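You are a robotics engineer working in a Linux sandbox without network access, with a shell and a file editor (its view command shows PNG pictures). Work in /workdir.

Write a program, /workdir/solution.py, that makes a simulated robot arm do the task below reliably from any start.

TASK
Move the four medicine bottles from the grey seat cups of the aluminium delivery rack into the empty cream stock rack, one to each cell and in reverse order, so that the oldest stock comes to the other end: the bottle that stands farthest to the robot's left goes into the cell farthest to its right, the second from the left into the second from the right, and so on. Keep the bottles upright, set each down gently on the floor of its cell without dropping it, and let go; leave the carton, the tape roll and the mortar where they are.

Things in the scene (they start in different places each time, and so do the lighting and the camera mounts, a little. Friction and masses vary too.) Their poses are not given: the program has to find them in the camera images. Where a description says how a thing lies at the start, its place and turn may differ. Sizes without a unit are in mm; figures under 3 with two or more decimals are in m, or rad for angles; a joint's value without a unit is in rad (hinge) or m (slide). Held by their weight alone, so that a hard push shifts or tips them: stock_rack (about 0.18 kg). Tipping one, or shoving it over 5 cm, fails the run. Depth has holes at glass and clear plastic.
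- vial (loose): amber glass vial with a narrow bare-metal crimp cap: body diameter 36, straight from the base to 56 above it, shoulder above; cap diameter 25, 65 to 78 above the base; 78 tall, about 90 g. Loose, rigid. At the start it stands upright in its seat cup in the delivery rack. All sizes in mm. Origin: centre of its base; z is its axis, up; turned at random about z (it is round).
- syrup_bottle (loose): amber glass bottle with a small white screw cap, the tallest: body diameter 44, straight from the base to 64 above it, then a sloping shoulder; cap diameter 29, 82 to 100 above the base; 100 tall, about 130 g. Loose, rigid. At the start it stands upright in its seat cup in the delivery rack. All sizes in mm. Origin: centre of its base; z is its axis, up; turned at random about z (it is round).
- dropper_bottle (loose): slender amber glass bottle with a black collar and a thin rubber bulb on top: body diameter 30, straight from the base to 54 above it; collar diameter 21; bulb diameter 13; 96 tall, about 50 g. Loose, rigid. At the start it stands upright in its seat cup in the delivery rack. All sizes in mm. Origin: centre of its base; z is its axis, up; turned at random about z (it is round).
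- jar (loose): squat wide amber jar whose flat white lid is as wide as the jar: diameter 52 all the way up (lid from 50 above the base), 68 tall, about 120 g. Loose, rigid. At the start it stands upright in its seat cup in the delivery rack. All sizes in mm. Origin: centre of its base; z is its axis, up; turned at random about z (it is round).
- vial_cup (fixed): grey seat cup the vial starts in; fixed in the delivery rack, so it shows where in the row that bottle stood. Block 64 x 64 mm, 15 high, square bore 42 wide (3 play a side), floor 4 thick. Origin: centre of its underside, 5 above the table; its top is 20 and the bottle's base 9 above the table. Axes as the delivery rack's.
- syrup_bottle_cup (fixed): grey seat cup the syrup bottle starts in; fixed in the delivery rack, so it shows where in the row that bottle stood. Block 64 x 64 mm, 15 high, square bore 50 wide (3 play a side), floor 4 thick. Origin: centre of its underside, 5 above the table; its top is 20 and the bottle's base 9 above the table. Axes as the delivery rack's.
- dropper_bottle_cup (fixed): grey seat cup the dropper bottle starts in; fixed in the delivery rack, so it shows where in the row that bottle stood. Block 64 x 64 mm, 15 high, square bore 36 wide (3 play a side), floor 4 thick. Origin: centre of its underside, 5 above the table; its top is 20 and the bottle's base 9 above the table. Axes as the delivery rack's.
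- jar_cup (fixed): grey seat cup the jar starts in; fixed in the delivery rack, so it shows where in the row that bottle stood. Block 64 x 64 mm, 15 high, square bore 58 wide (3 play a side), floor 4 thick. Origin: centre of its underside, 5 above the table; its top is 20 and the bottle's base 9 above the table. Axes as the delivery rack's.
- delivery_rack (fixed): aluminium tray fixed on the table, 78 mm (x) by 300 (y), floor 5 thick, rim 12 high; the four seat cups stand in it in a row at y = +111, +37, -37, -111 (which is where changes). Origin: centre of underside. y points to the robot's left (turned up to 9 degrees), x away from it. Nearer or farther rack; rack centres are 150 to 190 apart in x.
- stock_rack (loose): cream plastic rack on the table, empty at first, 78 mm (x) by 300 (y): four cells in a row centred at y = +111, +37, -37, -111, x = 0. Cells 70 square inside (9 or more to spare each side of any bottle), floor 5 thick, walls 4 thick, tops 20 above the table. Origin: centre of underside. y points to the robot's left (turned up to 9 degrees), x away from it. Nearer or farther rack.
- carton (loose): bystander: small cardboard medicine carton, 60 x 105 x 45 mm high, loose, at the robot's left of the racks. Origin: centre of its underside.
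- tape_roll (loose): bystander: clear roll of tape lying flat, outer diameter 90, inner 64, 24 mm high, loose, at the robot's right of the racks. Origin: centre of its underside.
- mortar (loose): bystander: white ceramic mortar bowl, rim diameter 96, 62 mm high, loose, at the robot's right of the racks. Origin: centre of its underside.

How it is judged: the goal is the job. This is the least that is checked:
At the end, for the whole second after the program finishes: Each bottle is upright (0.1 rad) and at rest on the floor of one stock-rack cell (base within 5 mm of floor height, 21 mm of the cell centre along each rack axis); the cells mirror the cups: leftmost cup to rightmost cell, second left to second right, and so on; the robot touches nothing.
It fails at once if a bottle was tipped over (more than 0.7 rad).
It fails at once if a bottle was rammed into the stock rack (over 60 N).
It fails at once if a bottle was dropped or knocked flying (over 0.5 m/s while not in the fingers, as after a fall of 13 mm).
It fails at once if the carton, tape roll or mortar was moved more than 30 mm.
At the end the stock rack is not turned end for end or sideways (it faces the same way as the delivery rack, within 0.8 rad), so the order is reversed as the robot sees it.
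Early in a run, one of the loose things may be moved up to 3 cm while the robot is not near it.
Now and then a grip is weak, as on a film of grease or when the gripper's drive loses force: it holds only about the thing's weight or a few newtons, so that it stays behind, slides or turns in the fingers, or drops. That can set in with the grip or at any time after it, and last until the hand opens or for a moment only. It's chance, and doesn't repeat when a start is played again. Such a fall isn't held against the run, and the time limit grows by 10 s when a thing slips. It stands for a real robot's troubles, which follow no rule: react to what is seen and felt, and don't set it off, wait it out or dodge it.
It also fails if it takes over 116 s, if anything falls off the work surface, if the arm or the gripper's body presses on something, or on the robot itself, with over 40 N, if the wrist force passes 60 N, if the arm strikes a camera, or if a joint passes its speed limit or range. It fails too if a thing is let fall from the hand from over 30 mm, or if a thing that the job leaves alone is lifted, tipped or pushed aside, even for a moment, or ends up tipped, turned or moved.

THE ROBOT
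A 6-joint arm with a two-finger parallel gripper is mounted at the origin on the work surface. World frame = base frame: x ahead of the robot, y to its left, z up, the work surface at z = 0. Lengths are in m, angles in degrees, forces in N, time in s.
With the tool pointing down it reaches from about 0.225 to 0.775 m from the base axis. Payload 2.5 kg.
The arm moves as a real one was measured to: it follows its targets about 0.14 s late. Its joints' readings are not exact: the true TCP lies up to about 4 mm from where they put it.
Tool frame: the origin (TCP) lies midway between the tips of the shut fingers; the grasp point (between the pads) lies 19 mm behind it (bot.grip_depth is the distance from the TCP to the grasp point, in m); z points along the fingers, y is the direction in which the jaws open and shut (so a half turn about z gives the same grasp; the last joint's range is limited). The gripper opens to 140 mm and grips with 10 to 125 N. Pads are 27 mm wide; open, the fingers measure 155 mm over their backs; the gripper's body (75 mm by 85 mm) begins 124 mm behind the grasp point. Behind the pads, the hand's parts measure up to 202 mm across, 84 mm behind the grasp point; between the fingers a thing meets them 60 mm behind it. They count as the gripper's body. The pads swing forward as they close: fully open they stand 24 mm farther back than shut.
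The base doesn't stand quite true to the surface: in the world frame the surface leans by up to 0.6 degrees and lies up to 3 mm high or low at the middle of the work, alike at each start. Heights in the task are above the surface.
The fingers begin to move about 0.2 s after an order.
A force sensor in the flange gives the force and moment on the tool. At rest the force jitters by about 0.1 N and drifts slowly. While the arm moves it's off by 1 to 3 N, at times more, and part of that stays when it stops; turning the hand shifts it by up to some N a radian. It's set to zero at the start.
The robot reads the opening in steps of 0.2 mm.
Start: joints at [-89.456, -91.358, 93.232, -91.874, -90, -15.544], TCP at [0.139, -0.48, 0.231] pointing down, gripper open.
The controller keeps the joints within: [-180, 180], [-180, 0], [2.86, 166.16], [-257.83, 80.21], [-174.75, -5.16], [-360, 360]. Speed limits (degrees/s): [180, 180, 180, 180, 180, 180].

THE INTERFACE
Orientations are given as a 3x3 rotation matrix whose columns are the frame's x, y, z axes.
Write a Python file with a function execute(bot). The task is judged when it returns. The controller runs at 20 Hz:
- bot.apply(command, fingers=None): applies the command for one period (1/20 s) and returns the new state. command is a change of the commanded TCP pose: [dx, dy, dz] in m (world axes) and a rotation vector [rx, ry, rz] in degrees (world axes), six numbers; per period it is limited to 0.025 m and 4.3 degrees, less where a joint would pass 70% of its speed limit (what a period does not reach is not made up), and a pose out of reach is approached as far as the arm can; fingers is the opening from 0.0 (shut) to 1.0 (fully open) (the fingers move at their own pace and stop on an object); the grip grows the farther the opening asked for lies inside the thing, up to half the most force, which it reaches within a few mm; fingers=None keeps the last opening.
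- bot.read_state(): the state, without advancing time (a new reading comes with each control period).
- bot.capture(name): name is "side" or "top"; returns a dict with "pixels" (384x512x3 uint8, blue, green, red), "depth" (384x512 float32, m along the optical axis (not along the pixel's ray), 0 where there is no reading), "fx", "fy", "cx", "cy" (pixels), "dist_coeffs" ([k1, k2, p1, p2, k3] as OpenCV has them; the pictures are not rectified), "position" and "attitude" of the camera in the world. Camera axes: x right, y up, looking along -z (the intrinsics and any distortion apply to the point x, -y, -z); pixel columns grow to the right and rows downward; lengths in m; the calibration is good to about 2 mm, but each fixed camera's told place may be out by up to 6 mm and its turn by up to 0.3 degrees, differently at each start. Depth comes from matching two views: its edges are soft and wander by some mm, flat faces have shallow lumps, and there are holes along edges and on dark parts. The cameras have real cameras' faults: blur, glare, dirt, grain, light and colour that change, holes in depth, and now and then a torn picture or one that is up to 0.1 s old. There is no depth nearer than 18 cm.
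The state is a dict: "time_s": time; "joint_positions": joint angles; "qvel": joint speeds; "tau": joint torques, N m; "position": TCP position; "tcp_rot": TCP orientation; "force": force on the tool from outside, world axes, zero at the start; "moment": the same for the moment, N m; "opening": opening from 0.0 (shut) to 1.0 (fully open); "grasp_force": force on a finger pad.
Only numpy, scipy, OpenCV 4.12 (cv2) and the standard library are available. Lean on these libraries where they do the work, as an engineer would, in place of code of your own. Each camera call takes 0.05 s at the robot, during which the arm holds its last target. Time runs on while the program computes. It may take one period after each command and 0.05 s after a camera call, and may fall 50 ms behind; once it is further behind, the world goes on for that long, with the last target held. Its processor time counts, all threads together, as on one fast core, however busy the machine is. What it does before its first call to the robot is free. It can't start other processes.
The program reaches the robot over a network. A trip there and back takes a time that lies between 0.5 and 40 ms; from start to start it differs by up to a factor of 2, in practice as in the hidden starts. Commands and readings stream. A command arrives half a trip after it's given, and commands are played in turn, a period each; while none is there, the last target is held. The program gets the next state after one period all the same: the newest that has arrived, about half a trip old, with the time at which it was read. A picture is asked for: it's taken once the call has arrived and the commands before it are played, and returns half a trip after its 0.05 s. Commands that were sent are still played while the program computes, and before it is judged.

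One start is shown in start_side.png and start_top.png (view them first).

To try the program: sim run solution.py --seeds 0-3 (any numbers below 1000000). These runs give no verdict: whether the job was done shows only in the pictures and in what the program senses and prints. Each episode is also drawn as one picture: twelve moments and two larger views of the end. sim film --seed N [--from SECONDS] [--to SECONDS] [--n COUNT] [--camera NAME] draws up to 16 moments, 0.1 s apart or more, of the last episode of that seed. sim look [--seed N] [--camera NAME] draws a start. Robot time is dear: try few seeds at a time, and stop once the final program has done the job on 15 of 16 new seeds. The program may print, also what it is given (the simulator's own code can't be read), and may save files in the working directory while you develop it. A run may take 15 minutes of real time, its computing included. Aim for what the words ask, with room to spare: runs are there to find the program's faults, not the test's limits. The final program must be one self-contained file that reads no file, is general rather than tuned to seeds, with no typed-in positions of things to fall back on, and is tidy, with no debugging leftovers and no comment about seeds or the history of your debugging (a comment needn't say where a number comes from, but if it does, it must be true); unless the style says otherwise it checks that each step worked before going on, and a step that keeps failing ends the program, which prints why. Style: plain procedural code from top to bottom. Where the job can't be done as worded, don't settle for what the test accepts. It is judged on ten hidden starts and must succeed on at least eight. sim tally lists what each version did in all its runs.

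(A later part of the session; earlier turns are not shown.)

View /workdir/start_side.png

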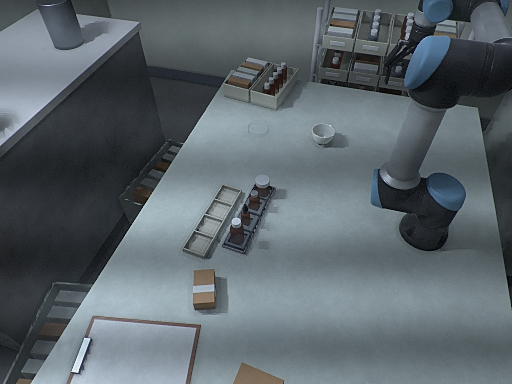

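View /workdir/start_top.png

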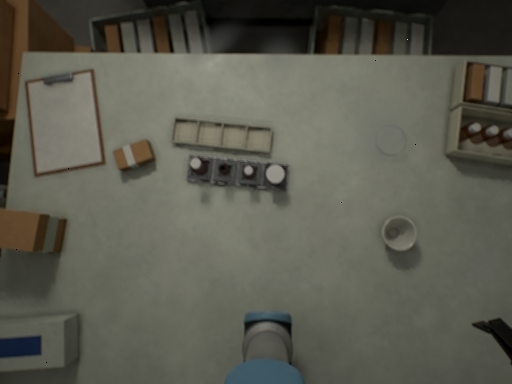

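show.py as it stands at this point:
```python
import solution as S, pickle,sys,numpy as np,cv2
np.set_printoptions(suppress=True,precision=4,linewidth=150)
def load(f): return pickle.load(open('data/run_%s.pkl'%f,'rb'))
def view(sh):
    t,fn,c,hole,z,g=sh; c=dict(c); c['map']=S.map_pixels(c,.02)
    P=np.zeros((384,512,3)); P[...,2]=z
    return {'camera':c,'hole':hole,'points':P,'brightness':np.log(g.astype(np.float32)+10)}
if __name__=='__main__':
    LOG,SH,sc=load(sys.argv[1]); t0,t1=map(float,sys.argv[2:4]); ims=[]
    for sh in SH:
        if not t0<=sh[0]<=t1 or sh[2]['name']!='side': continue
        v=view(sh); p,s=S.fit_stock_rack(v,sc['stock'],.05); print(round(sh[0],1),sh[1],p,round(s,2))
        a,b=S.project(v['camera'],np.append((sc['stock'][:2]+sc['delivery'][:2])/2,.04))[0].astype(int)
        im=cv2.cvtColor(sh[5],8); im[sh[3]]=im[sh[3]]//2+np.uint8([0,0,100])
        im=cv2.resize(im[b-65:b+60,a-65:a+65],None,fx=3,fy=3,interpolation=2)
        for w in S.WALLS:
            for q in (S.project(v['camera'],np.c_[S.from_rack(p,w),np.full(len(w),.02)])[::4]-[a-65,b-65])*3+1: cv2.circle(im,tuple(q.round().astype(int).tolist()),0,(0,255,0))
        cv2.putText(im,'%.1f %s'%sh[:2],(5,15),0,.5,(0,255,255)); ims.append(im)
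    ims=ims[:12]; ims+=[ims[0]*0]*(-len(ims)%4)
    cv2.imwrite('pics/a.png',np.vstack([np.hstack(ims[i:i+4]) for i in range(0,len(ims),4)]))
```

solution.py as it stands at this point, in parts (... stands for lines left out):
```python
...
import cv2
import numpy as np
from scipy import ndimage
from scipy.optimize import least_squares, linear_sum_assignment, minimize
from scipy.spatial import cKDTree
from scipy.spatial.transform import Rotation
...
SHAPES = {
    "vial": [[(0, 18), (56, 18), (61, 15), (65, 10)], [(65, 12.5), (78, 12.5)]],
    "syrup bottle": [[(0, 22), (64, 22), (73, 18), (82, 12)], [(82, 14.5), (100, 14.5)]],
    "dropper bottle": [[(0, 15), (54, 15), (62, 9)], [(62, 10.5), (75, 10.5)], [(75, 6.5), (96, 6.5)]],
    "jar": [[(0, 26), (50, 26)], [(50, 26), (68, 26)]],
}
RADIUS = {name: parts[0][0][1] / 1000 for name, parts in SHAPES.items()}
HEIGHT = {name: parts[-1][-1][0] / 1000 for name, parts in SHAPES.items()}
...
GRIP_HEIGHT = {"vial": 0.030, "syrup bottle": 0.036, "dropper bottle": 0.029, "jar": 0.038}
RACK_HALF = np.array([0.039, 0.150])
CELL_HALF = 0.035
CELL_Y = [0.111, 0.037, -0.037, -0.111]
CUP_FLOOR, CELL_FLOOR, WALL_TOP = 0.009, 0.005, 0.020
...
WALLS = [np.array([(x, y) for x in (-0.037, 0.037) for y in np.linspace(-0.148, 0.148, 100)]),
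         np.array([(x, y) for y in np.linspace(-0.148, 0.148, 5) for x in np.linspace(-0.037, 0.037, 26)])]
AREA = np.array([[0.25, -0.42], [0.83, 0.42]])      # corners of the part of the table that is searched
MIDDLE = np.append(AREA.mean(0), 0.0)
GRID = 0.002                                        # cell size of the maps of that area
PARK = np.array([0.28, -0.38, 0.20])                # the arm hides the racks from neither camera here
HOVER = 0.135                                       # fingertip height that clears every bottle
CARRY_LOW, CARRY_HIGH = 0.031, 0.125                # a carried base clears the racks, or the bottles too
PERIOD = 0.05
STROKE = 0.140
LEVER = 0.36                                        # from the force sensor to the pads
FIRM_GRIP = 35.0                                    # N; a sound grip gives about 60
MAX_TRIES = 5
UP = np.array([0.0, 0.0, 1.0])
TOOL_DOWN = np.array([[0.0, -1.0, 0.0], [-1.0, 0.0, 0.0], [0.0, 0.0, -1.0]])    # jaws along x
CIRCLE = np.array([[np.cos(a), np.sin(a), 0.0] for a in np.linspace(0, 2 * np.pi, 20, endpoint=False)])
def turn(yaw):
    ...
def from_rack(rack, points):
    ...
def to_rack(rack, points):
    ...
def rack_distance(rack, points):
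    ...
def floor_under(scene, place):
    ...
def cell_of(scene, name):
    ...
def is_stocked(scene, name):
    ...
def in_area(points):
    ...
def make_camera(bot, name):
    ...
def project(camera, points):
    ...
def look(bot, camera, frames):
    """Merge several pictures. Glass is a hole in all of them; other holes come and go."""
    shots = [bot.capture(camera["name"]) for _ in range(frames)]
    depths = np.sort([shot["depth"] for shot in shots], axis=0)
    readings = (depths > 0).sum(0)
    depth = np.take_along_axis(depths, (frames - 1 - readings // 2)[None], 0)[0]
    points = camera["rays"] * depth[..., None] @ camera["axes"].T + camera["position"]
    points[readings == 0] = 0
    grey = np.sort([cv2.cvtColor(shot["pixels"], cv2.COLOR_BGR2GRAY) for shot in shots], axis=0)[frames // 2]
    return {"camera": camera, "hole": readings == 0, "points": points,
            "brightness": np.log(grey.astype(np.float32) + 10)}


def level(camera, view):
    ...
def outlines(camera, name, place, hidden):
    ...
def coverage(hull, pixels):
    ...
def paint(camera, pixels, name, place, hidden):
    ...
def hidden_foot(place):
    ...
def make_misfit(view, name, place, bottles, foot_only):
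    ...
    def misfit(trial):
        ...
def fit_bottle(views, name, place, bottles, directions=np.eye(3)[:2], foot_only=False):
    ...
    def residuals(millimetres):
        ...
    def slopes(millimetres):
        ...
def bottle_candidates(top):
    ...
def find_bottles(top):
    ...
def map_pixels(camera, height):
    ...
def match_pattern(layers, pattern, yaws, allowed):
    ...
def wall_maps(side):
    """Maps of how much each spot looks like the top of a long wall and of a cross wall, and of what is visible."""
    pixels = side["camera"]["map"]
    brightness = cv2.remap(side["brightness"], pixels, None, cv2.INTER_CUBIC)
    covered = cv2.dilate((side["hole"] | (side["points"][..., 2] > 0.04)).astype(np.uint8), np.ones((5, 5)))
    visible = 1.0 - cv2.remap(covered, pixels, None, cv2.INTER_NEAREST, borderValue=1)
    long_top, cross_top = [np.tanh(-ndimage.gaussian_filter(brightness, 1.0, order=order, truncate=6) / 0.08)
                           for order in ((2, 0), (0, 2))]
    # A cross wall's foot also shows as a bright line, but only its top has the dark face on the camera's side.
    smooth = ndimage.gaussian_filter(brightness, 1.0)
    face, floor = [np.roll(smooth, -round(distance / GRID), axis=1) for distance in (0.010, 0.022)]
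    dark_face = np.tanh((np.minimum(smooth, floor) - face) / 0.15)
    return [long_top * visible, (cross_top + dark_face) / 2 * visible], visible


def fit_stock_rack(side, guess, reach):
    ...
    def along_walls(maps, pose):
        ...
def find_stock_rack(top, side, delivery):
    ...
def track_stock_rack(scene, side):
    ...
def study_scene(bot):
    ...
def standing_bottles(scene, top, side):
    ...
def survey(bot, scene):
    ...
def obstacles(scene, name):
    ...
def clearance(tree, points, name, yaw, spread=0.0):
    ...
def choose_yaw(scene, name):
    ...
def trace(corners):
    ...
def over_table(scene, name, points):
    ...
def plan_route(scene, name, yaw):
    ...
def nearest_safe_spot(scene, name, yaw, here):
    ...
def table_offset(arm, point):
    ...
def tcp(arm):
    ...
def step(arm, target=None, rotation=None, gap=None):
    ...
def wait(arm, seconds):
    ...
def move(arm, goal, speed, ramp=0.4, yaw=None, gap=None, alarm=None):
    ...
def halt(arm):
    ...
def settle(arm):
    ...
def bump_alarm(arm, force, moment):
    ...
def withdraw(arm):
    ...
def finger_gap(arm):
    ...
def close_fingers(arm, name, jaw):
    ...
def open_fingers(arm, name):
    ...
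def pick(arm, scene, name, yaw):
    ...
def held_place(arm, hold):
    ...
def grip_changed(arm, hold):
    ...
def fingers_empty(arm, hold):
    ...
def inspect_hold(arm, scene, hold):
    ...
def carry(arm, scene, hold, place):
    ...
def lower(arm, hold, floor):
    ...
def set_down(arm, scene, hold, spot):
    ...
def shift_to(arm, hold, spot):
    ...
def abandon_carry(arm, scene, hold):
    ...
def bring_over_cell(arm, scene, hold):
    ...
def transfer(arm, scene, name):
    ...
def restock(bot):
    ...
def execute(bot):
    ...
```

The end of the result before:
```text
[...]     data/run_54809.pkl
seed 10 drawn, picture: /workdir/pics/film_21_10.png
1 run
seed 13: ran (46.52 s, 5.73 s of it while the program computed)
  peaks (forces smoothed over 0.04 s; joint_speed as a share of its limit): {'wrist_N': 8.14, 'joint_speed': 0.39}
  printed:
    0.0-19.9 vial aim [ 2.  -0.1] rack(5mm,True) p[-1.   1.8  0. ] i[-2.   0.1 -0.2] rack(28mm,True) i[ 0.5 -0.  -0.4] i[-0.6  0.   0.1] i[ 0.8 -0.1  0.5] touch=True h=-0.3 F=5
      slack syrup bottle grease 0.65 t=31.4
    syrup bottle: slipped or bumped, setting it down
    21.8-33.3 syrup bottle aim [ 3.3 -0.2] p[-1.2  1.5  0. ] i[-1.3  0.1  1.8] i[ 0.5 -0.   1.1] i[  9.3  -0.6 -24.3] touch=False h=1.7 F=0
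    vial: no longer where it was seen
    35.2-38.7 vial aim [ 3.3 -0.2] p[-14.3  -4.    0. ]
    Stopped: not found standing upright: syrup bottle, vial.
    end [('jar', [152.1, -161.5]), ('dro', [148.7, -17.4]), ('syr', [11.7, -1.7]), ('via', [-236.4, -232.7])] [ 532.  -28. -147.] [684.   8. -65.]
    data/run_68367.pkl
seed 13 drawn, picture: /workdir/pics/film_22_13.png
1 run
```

```bash
cd /workdir; python3 show.py 68367 30 42 >/dev/null; python3 - <<'E'
from show import *
LOG,SH,sc=load('68367')
for l in LOG:
    if 31.3<l[1]<33.4: print(l[0],round(l[1],2),(l[3]*1e3).round(1),l[4].round(1),l[5].round(2),round(l[6],1),round(l[7],1))
E
sim film --seed 13 --from 31.2 --to 35 --n 12 --camera side
```

View /workdir/pics/a.png

```text
carry 31.31 [590.  -17.2  67.4] [ 1.3  1.3 -1.5] [ 0.   -0.01 -0.04] 40.8 61.6
carry 31.36 [585.4 -20.8  67.4] [ 0.8  1.5 -1.2] [ 0.   -0.02 -0.03] 40.8 61.6
carry 31.41 [580.8 -24.4  67.4] [ 0.6  1.1 -2. ] [ 0.   -0.02 -0.04] 40.8 61.6
carry 31.46 [576.3 -28.   67.4] [ 0.9  1.2 -1.3] [ 0.03 -0.02 -0.03] 40.8 62.1
carry 31.51 [571.7 -31.6  67.4] [ 1.2  1.6 -1.5] [ 0.   -0.02 -0.03] 40.8 62.1
carry 31.56 [567.2 -35.2  67.4] [ 1.5  1.1 -1.3] [ 0.01 -0.02 -0.04] 40.8 62.1
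carry 31.61 [562.6 -38.8  67.4] [ 1.2  0.5 -1.4] [ 0.01 -0.02 -0.03] 40.8 62.1
carry 31.66 [558.  -42.4  67.4] [ 1.2  0.7 -1.5] [-0.   -0.01 -0.05] 40.8 62.1
carry 31.71 [553.5 -46.   67.4] [ 0.8  1.  -1.4] [ 0.    0.02 -0.02] 40.8 62.1
carry 31.76 [549.  -49.5  67.5] [ 1.   0.4 -0.6] [-0.01 -0.   -0.03] 40.8 62.1
carry 31.81 [544.8 -52.9  67.5] [ 1.4  1.4 -0.4] [ 0.03 -0.15 -0.04] 40.8 62.1
carry 31.86 [540.8 -56.   67.5] [ 0.1  0.2 -0.1] [-0.01  0.03 -0.02] 40.8 62.1
carry 31.91 [537.4 -58.7  67.5] [-0.1  1.   0.2] [-0.01  0.04 -0.03] 40.8 62.1
carry 31.96 [534.7 -60.8  67.6] [ 1.2  0.4 -0.1] [-0.04  0.04 -0.04] 40.8 62.1
carry 32.01 [532.6 -62.4  67.6] [ 0.4  0.5 -0.1] [-0.04  0.05 -0.04] 40.8 62.1
carry 32.06 [531.3 -63.5  67.6] [1.1 0.5 0.3] [-0.02  0.02 -0.04] 40.8 62.1
carry 32.11 [530.4 -64.2  67.6] [1.  0.9 0.1] [-0.01  0.02 -0.03] 40.8 62.1
carry 32.16 [530.  -64.5  67.6] [ 1.5  1.3 -0.1] [-0.    0.01 -0.03] 37.2 0.0
carry 32.21 [529.7 -64.7  67.5] [1.1 1.  0. ] [ 0.01 -0.01 -0.03] 36.1 0.0
carry 32.26 [529.6 -64.7  67.5] [1.3 0.6 0. ] [ 0.   -0.01 -0.04] 36.1 0.0
inspect_hold 32.48 [529.5 -64.8  67.5] [1.8 0.9 0.1] [ 0.01 -0.02 -0.04] 36.1 0.0
open_fingers 32.63 [529.5 -64.8  67.5] [1.8 1.  0.2] [ 0.02 -0.01 -0.04] 36.1 0.0
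open_fingers 32.68 [529.5 -64.8  67.5] [1.4 1.1 0.3] [ 0.01 -0.03 -0.04] 36.1 0.0
open_fingers 32.73 [529.5 -64.8  67.5] [1.5 1.1 0.3] [ 0.02 -0.01 -0.04] 36.1 0.0
open_fingers 32.78 [529.5 -64.8  67.5] [ 1.3  0.7 -0. ] [ 0.01 -0.01 -0.04] 36.1 0.0
open_fingers 32.83 [529.5 -64.8  67.5] [1.8 1.  0.2] [ 0.01 -0.01 -0.05] 37.0 0.0
open_fingers 32.88 [529.5 -64.8  67.5] [1.6 1.3 0.3] [ 0.01 -0.02 -0.04] 41.0 0.0
open_fingers 32.93 [529.5 -64.8  67.5] [1.5 0.8 0.1] [ 0.02 -0.01 -0.04] 45.1 0.0
open_fingers 32.98 [529.5 -64.8  67.5] [1.4 1.2 0.2] [ 0.02 -0.02 -0.04] 49.2 0.0
open_fingers 33.03 [529.5 -64.8  67.5] [1.4 0.9 0.3] [ 0.01 -0.02 -0.04] 53.3 0.0
open_fingers 33.08 [529.5 -64.8  67.5] [1.3 0.9 0.6] [ 0.02 -0.01 -0.04] 57.4 0.0
open_fingers 33.13 [529.5 -64.8  67.5] [1.4 1.3 0.3] [ 0.02 -0.01 -0.04] 61.5 0.0
open_fingers 33.18 [529.5 -64.8  67.5] [1.2 1.2 0.6] [ 0.02 -0.01 -0.04] 65.6 0.0
open_fingers 33.23 [529.5 -64.8  67.5] [1.3 1.1 0.4] [ 0.02 -0.01 -0.04] 69.8 0.0
open_fingers 33.28 [529.5 -64.8  67.5] [1.4 1.4 0.1] [ 0.01 -0.01 -0.04] 69.9 0.0
withdraw 33.33 [529.5 -64.8  67.5] [1.2 1.2 0.3] [ 0.01 -0.03 -0.03] 69.9 0.0
withdraw 33.38 [529.4 -64.8  67.7] [ 1.8  0.6 -0.2] [ 0.02 -0.01 -0.04] 69.9 0.0
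picture: /workdir/pics/part_1_13.png
Traceback (most recent call last):
  File "/workdir/show.py", line 12, in <module>
    v=view(sh); p,s=S.fit_stock_rack(v,sc['stock'],.05); print(round(sh[0],1),sh[1],p,round(s,2))
                                                                                      ~~~~~^^^^^
TypeError: type numpy.bool doesn't define __round__ method
```

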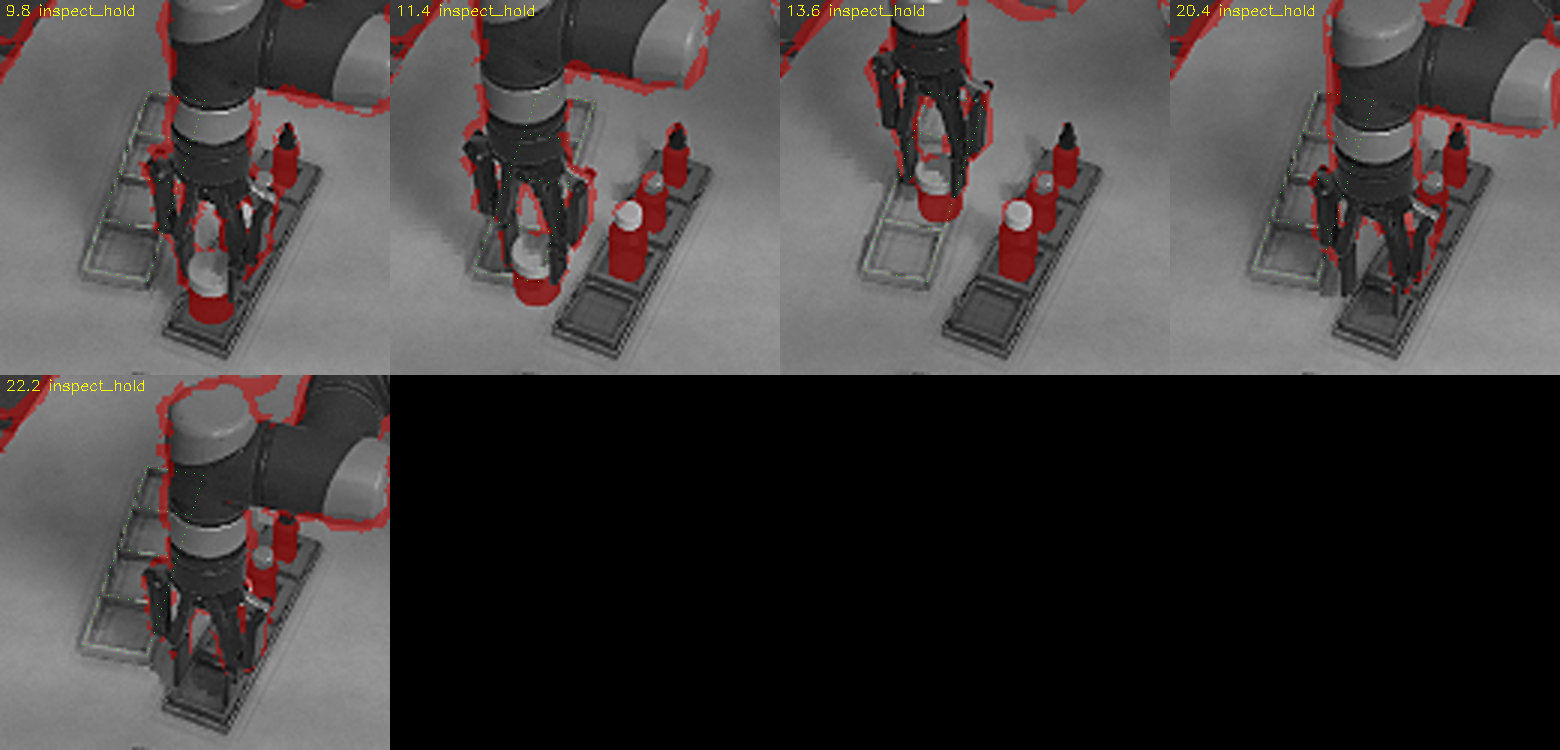

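```bash
cd /workdir; sed -i 's/p,round(s,2))/p,s)/' show.py; python3 show.py 68367 29 42
```

View /workdir/pics/a.png

View /workdir/pics/film_22_13.png

```text
29.8 inspect_hold [ 0.5321 -0.0281 -0.1477] True
32.3 inspect_hold [ 0.5323 -0.0279 -0.1474] True
35.2 survey [ 0.5321 -0.0285 -0.1472] True
35.2 survey [ 0.5321 -0.0284 -0.1471] True
38.7 pick [ 0.5321 -0.0284 -0.147 ] True
39.9 survey [ 0.5321 -0.0285 -0.1469] True
39.9 survey [ 0.532  -0.0285 -0.1473] True
39.9 survey [ 0.5321 -0.0285 -0.1468] True
39.9 survey [ 0.5321 -0.0285 -0.147 ] True
39.9 survey [ 0.532  -0.0285 -0.1474] True
```

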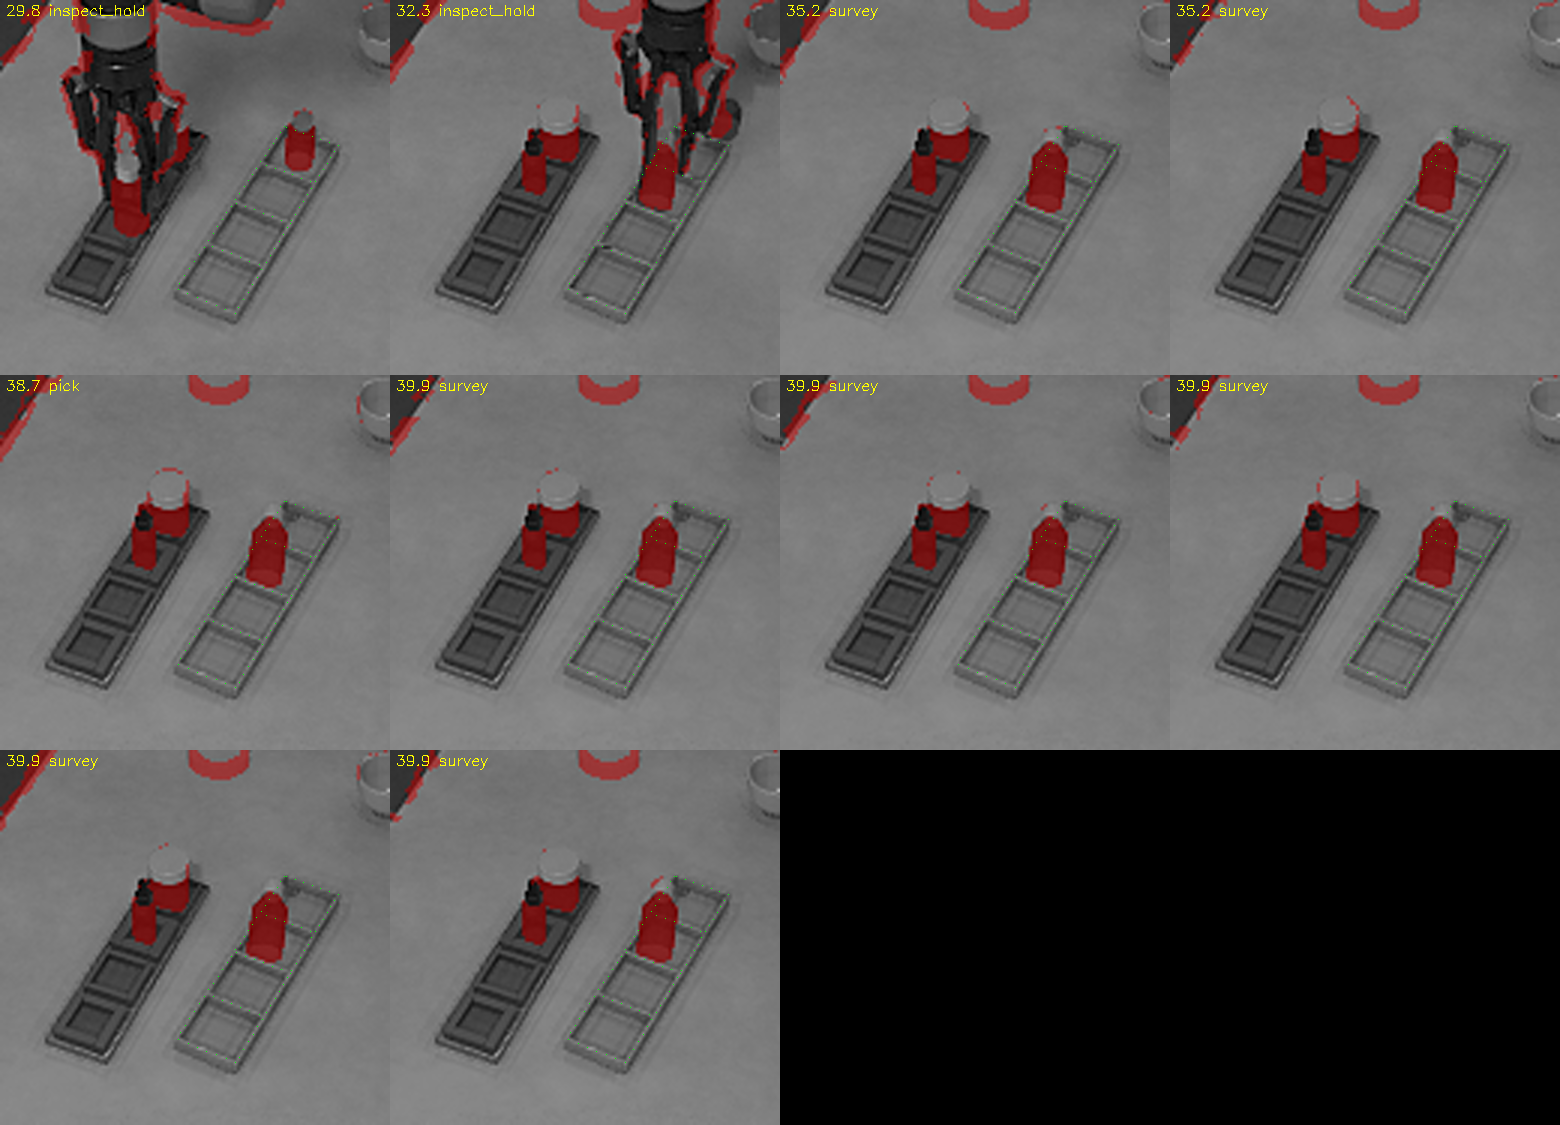

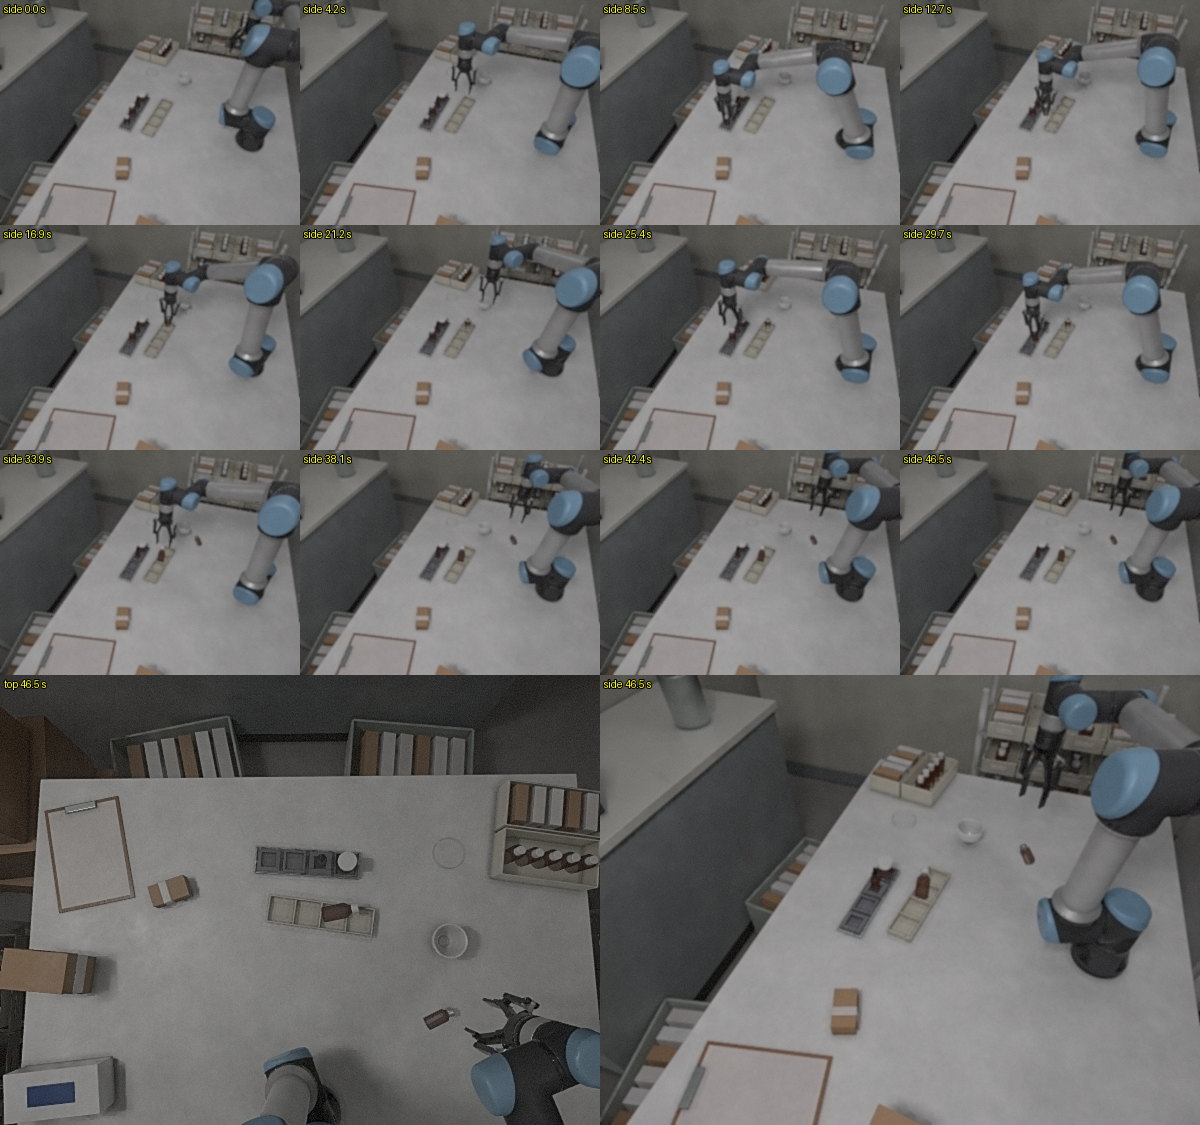

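```bash
cd /workdir; cat > t8.py <<'E'
from show import *
from scipy import ndimage
import glob
d=np.arange(-.03,.0301,.001); im=np.full((1000,1600,3),255,np.uint8)
for k,f in enumerate(sorted(glob.glob('data/run*'))[:16]):
    LOG,SH,sc=pickle.load(open(f,'rb')); p=sc['stock']
    sh=[s for s in SH if s[2]['name']=='side' and s[0]>8][0]; v=view(sh); R,vis=S.wall_maps(v)
    b=cv2.remap(v['brightness'],v['camera']['map'],None,cv2.INTER_CUBIC)
    ox,oy=(k%4)*400,(k//4)*250
    cv2.line(im,(ox+180,oy),(ox+180,oy+240),(0,0,0)); cv2.putText(im,f[9:14]+' x=%.2f yaw=%.2f'%(p[0],p[2]),(ox,oy+20),0,.5,(0,0,0))
    for j,w in enumerate((S.WALLS[0][:100],S.WALLS[0][100:],S.WALLS[0])):
        P=np.array([S.from_rack(p,w+[x,0]) for x in d]); c=((P-S.AREA[0])/S.GRID).transpose(2,0,1); m=ndimage.map_coordinates(vis,c,order=1)
        s=(ndimage.map_coordinates(b if j<2 else R[0]*.4,c,order=1)*m).sum(1)/m.sum(1)
        if j<2: s-=np.median(s)
        cv2.polylines(im,[np.c_[ox+np.arange(len(d))*6,oy+110-s.clip(-.6,.4)*220].astype(np.int32)],False,[(255,0,0),(0,160,0),(0,0,255)][j])
cv2.imwrite('pics/a.png',im)
E
python3 t8.py
```

View /workdir/pics/a.png

```text
/workdir/t8.py:13: RuntimeWarning: invalid value encountered in divide
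  s=(ndimage.map_coordinates(b if j<2 else R[0]*.4,c,order=1)*m).sum(1)/m.sum(1)
/workdir/t8.py:15: RuntimeWarning: invalid value encountered in cast
  cv2.polylines(im,[np.c_[ox+np.arange(len(d))*6,oy+110-s.clip(-.6,.4)*220].astype(np.int32)],False,[(255,0,0),(0,160,0),(0,0,255)][j])
```

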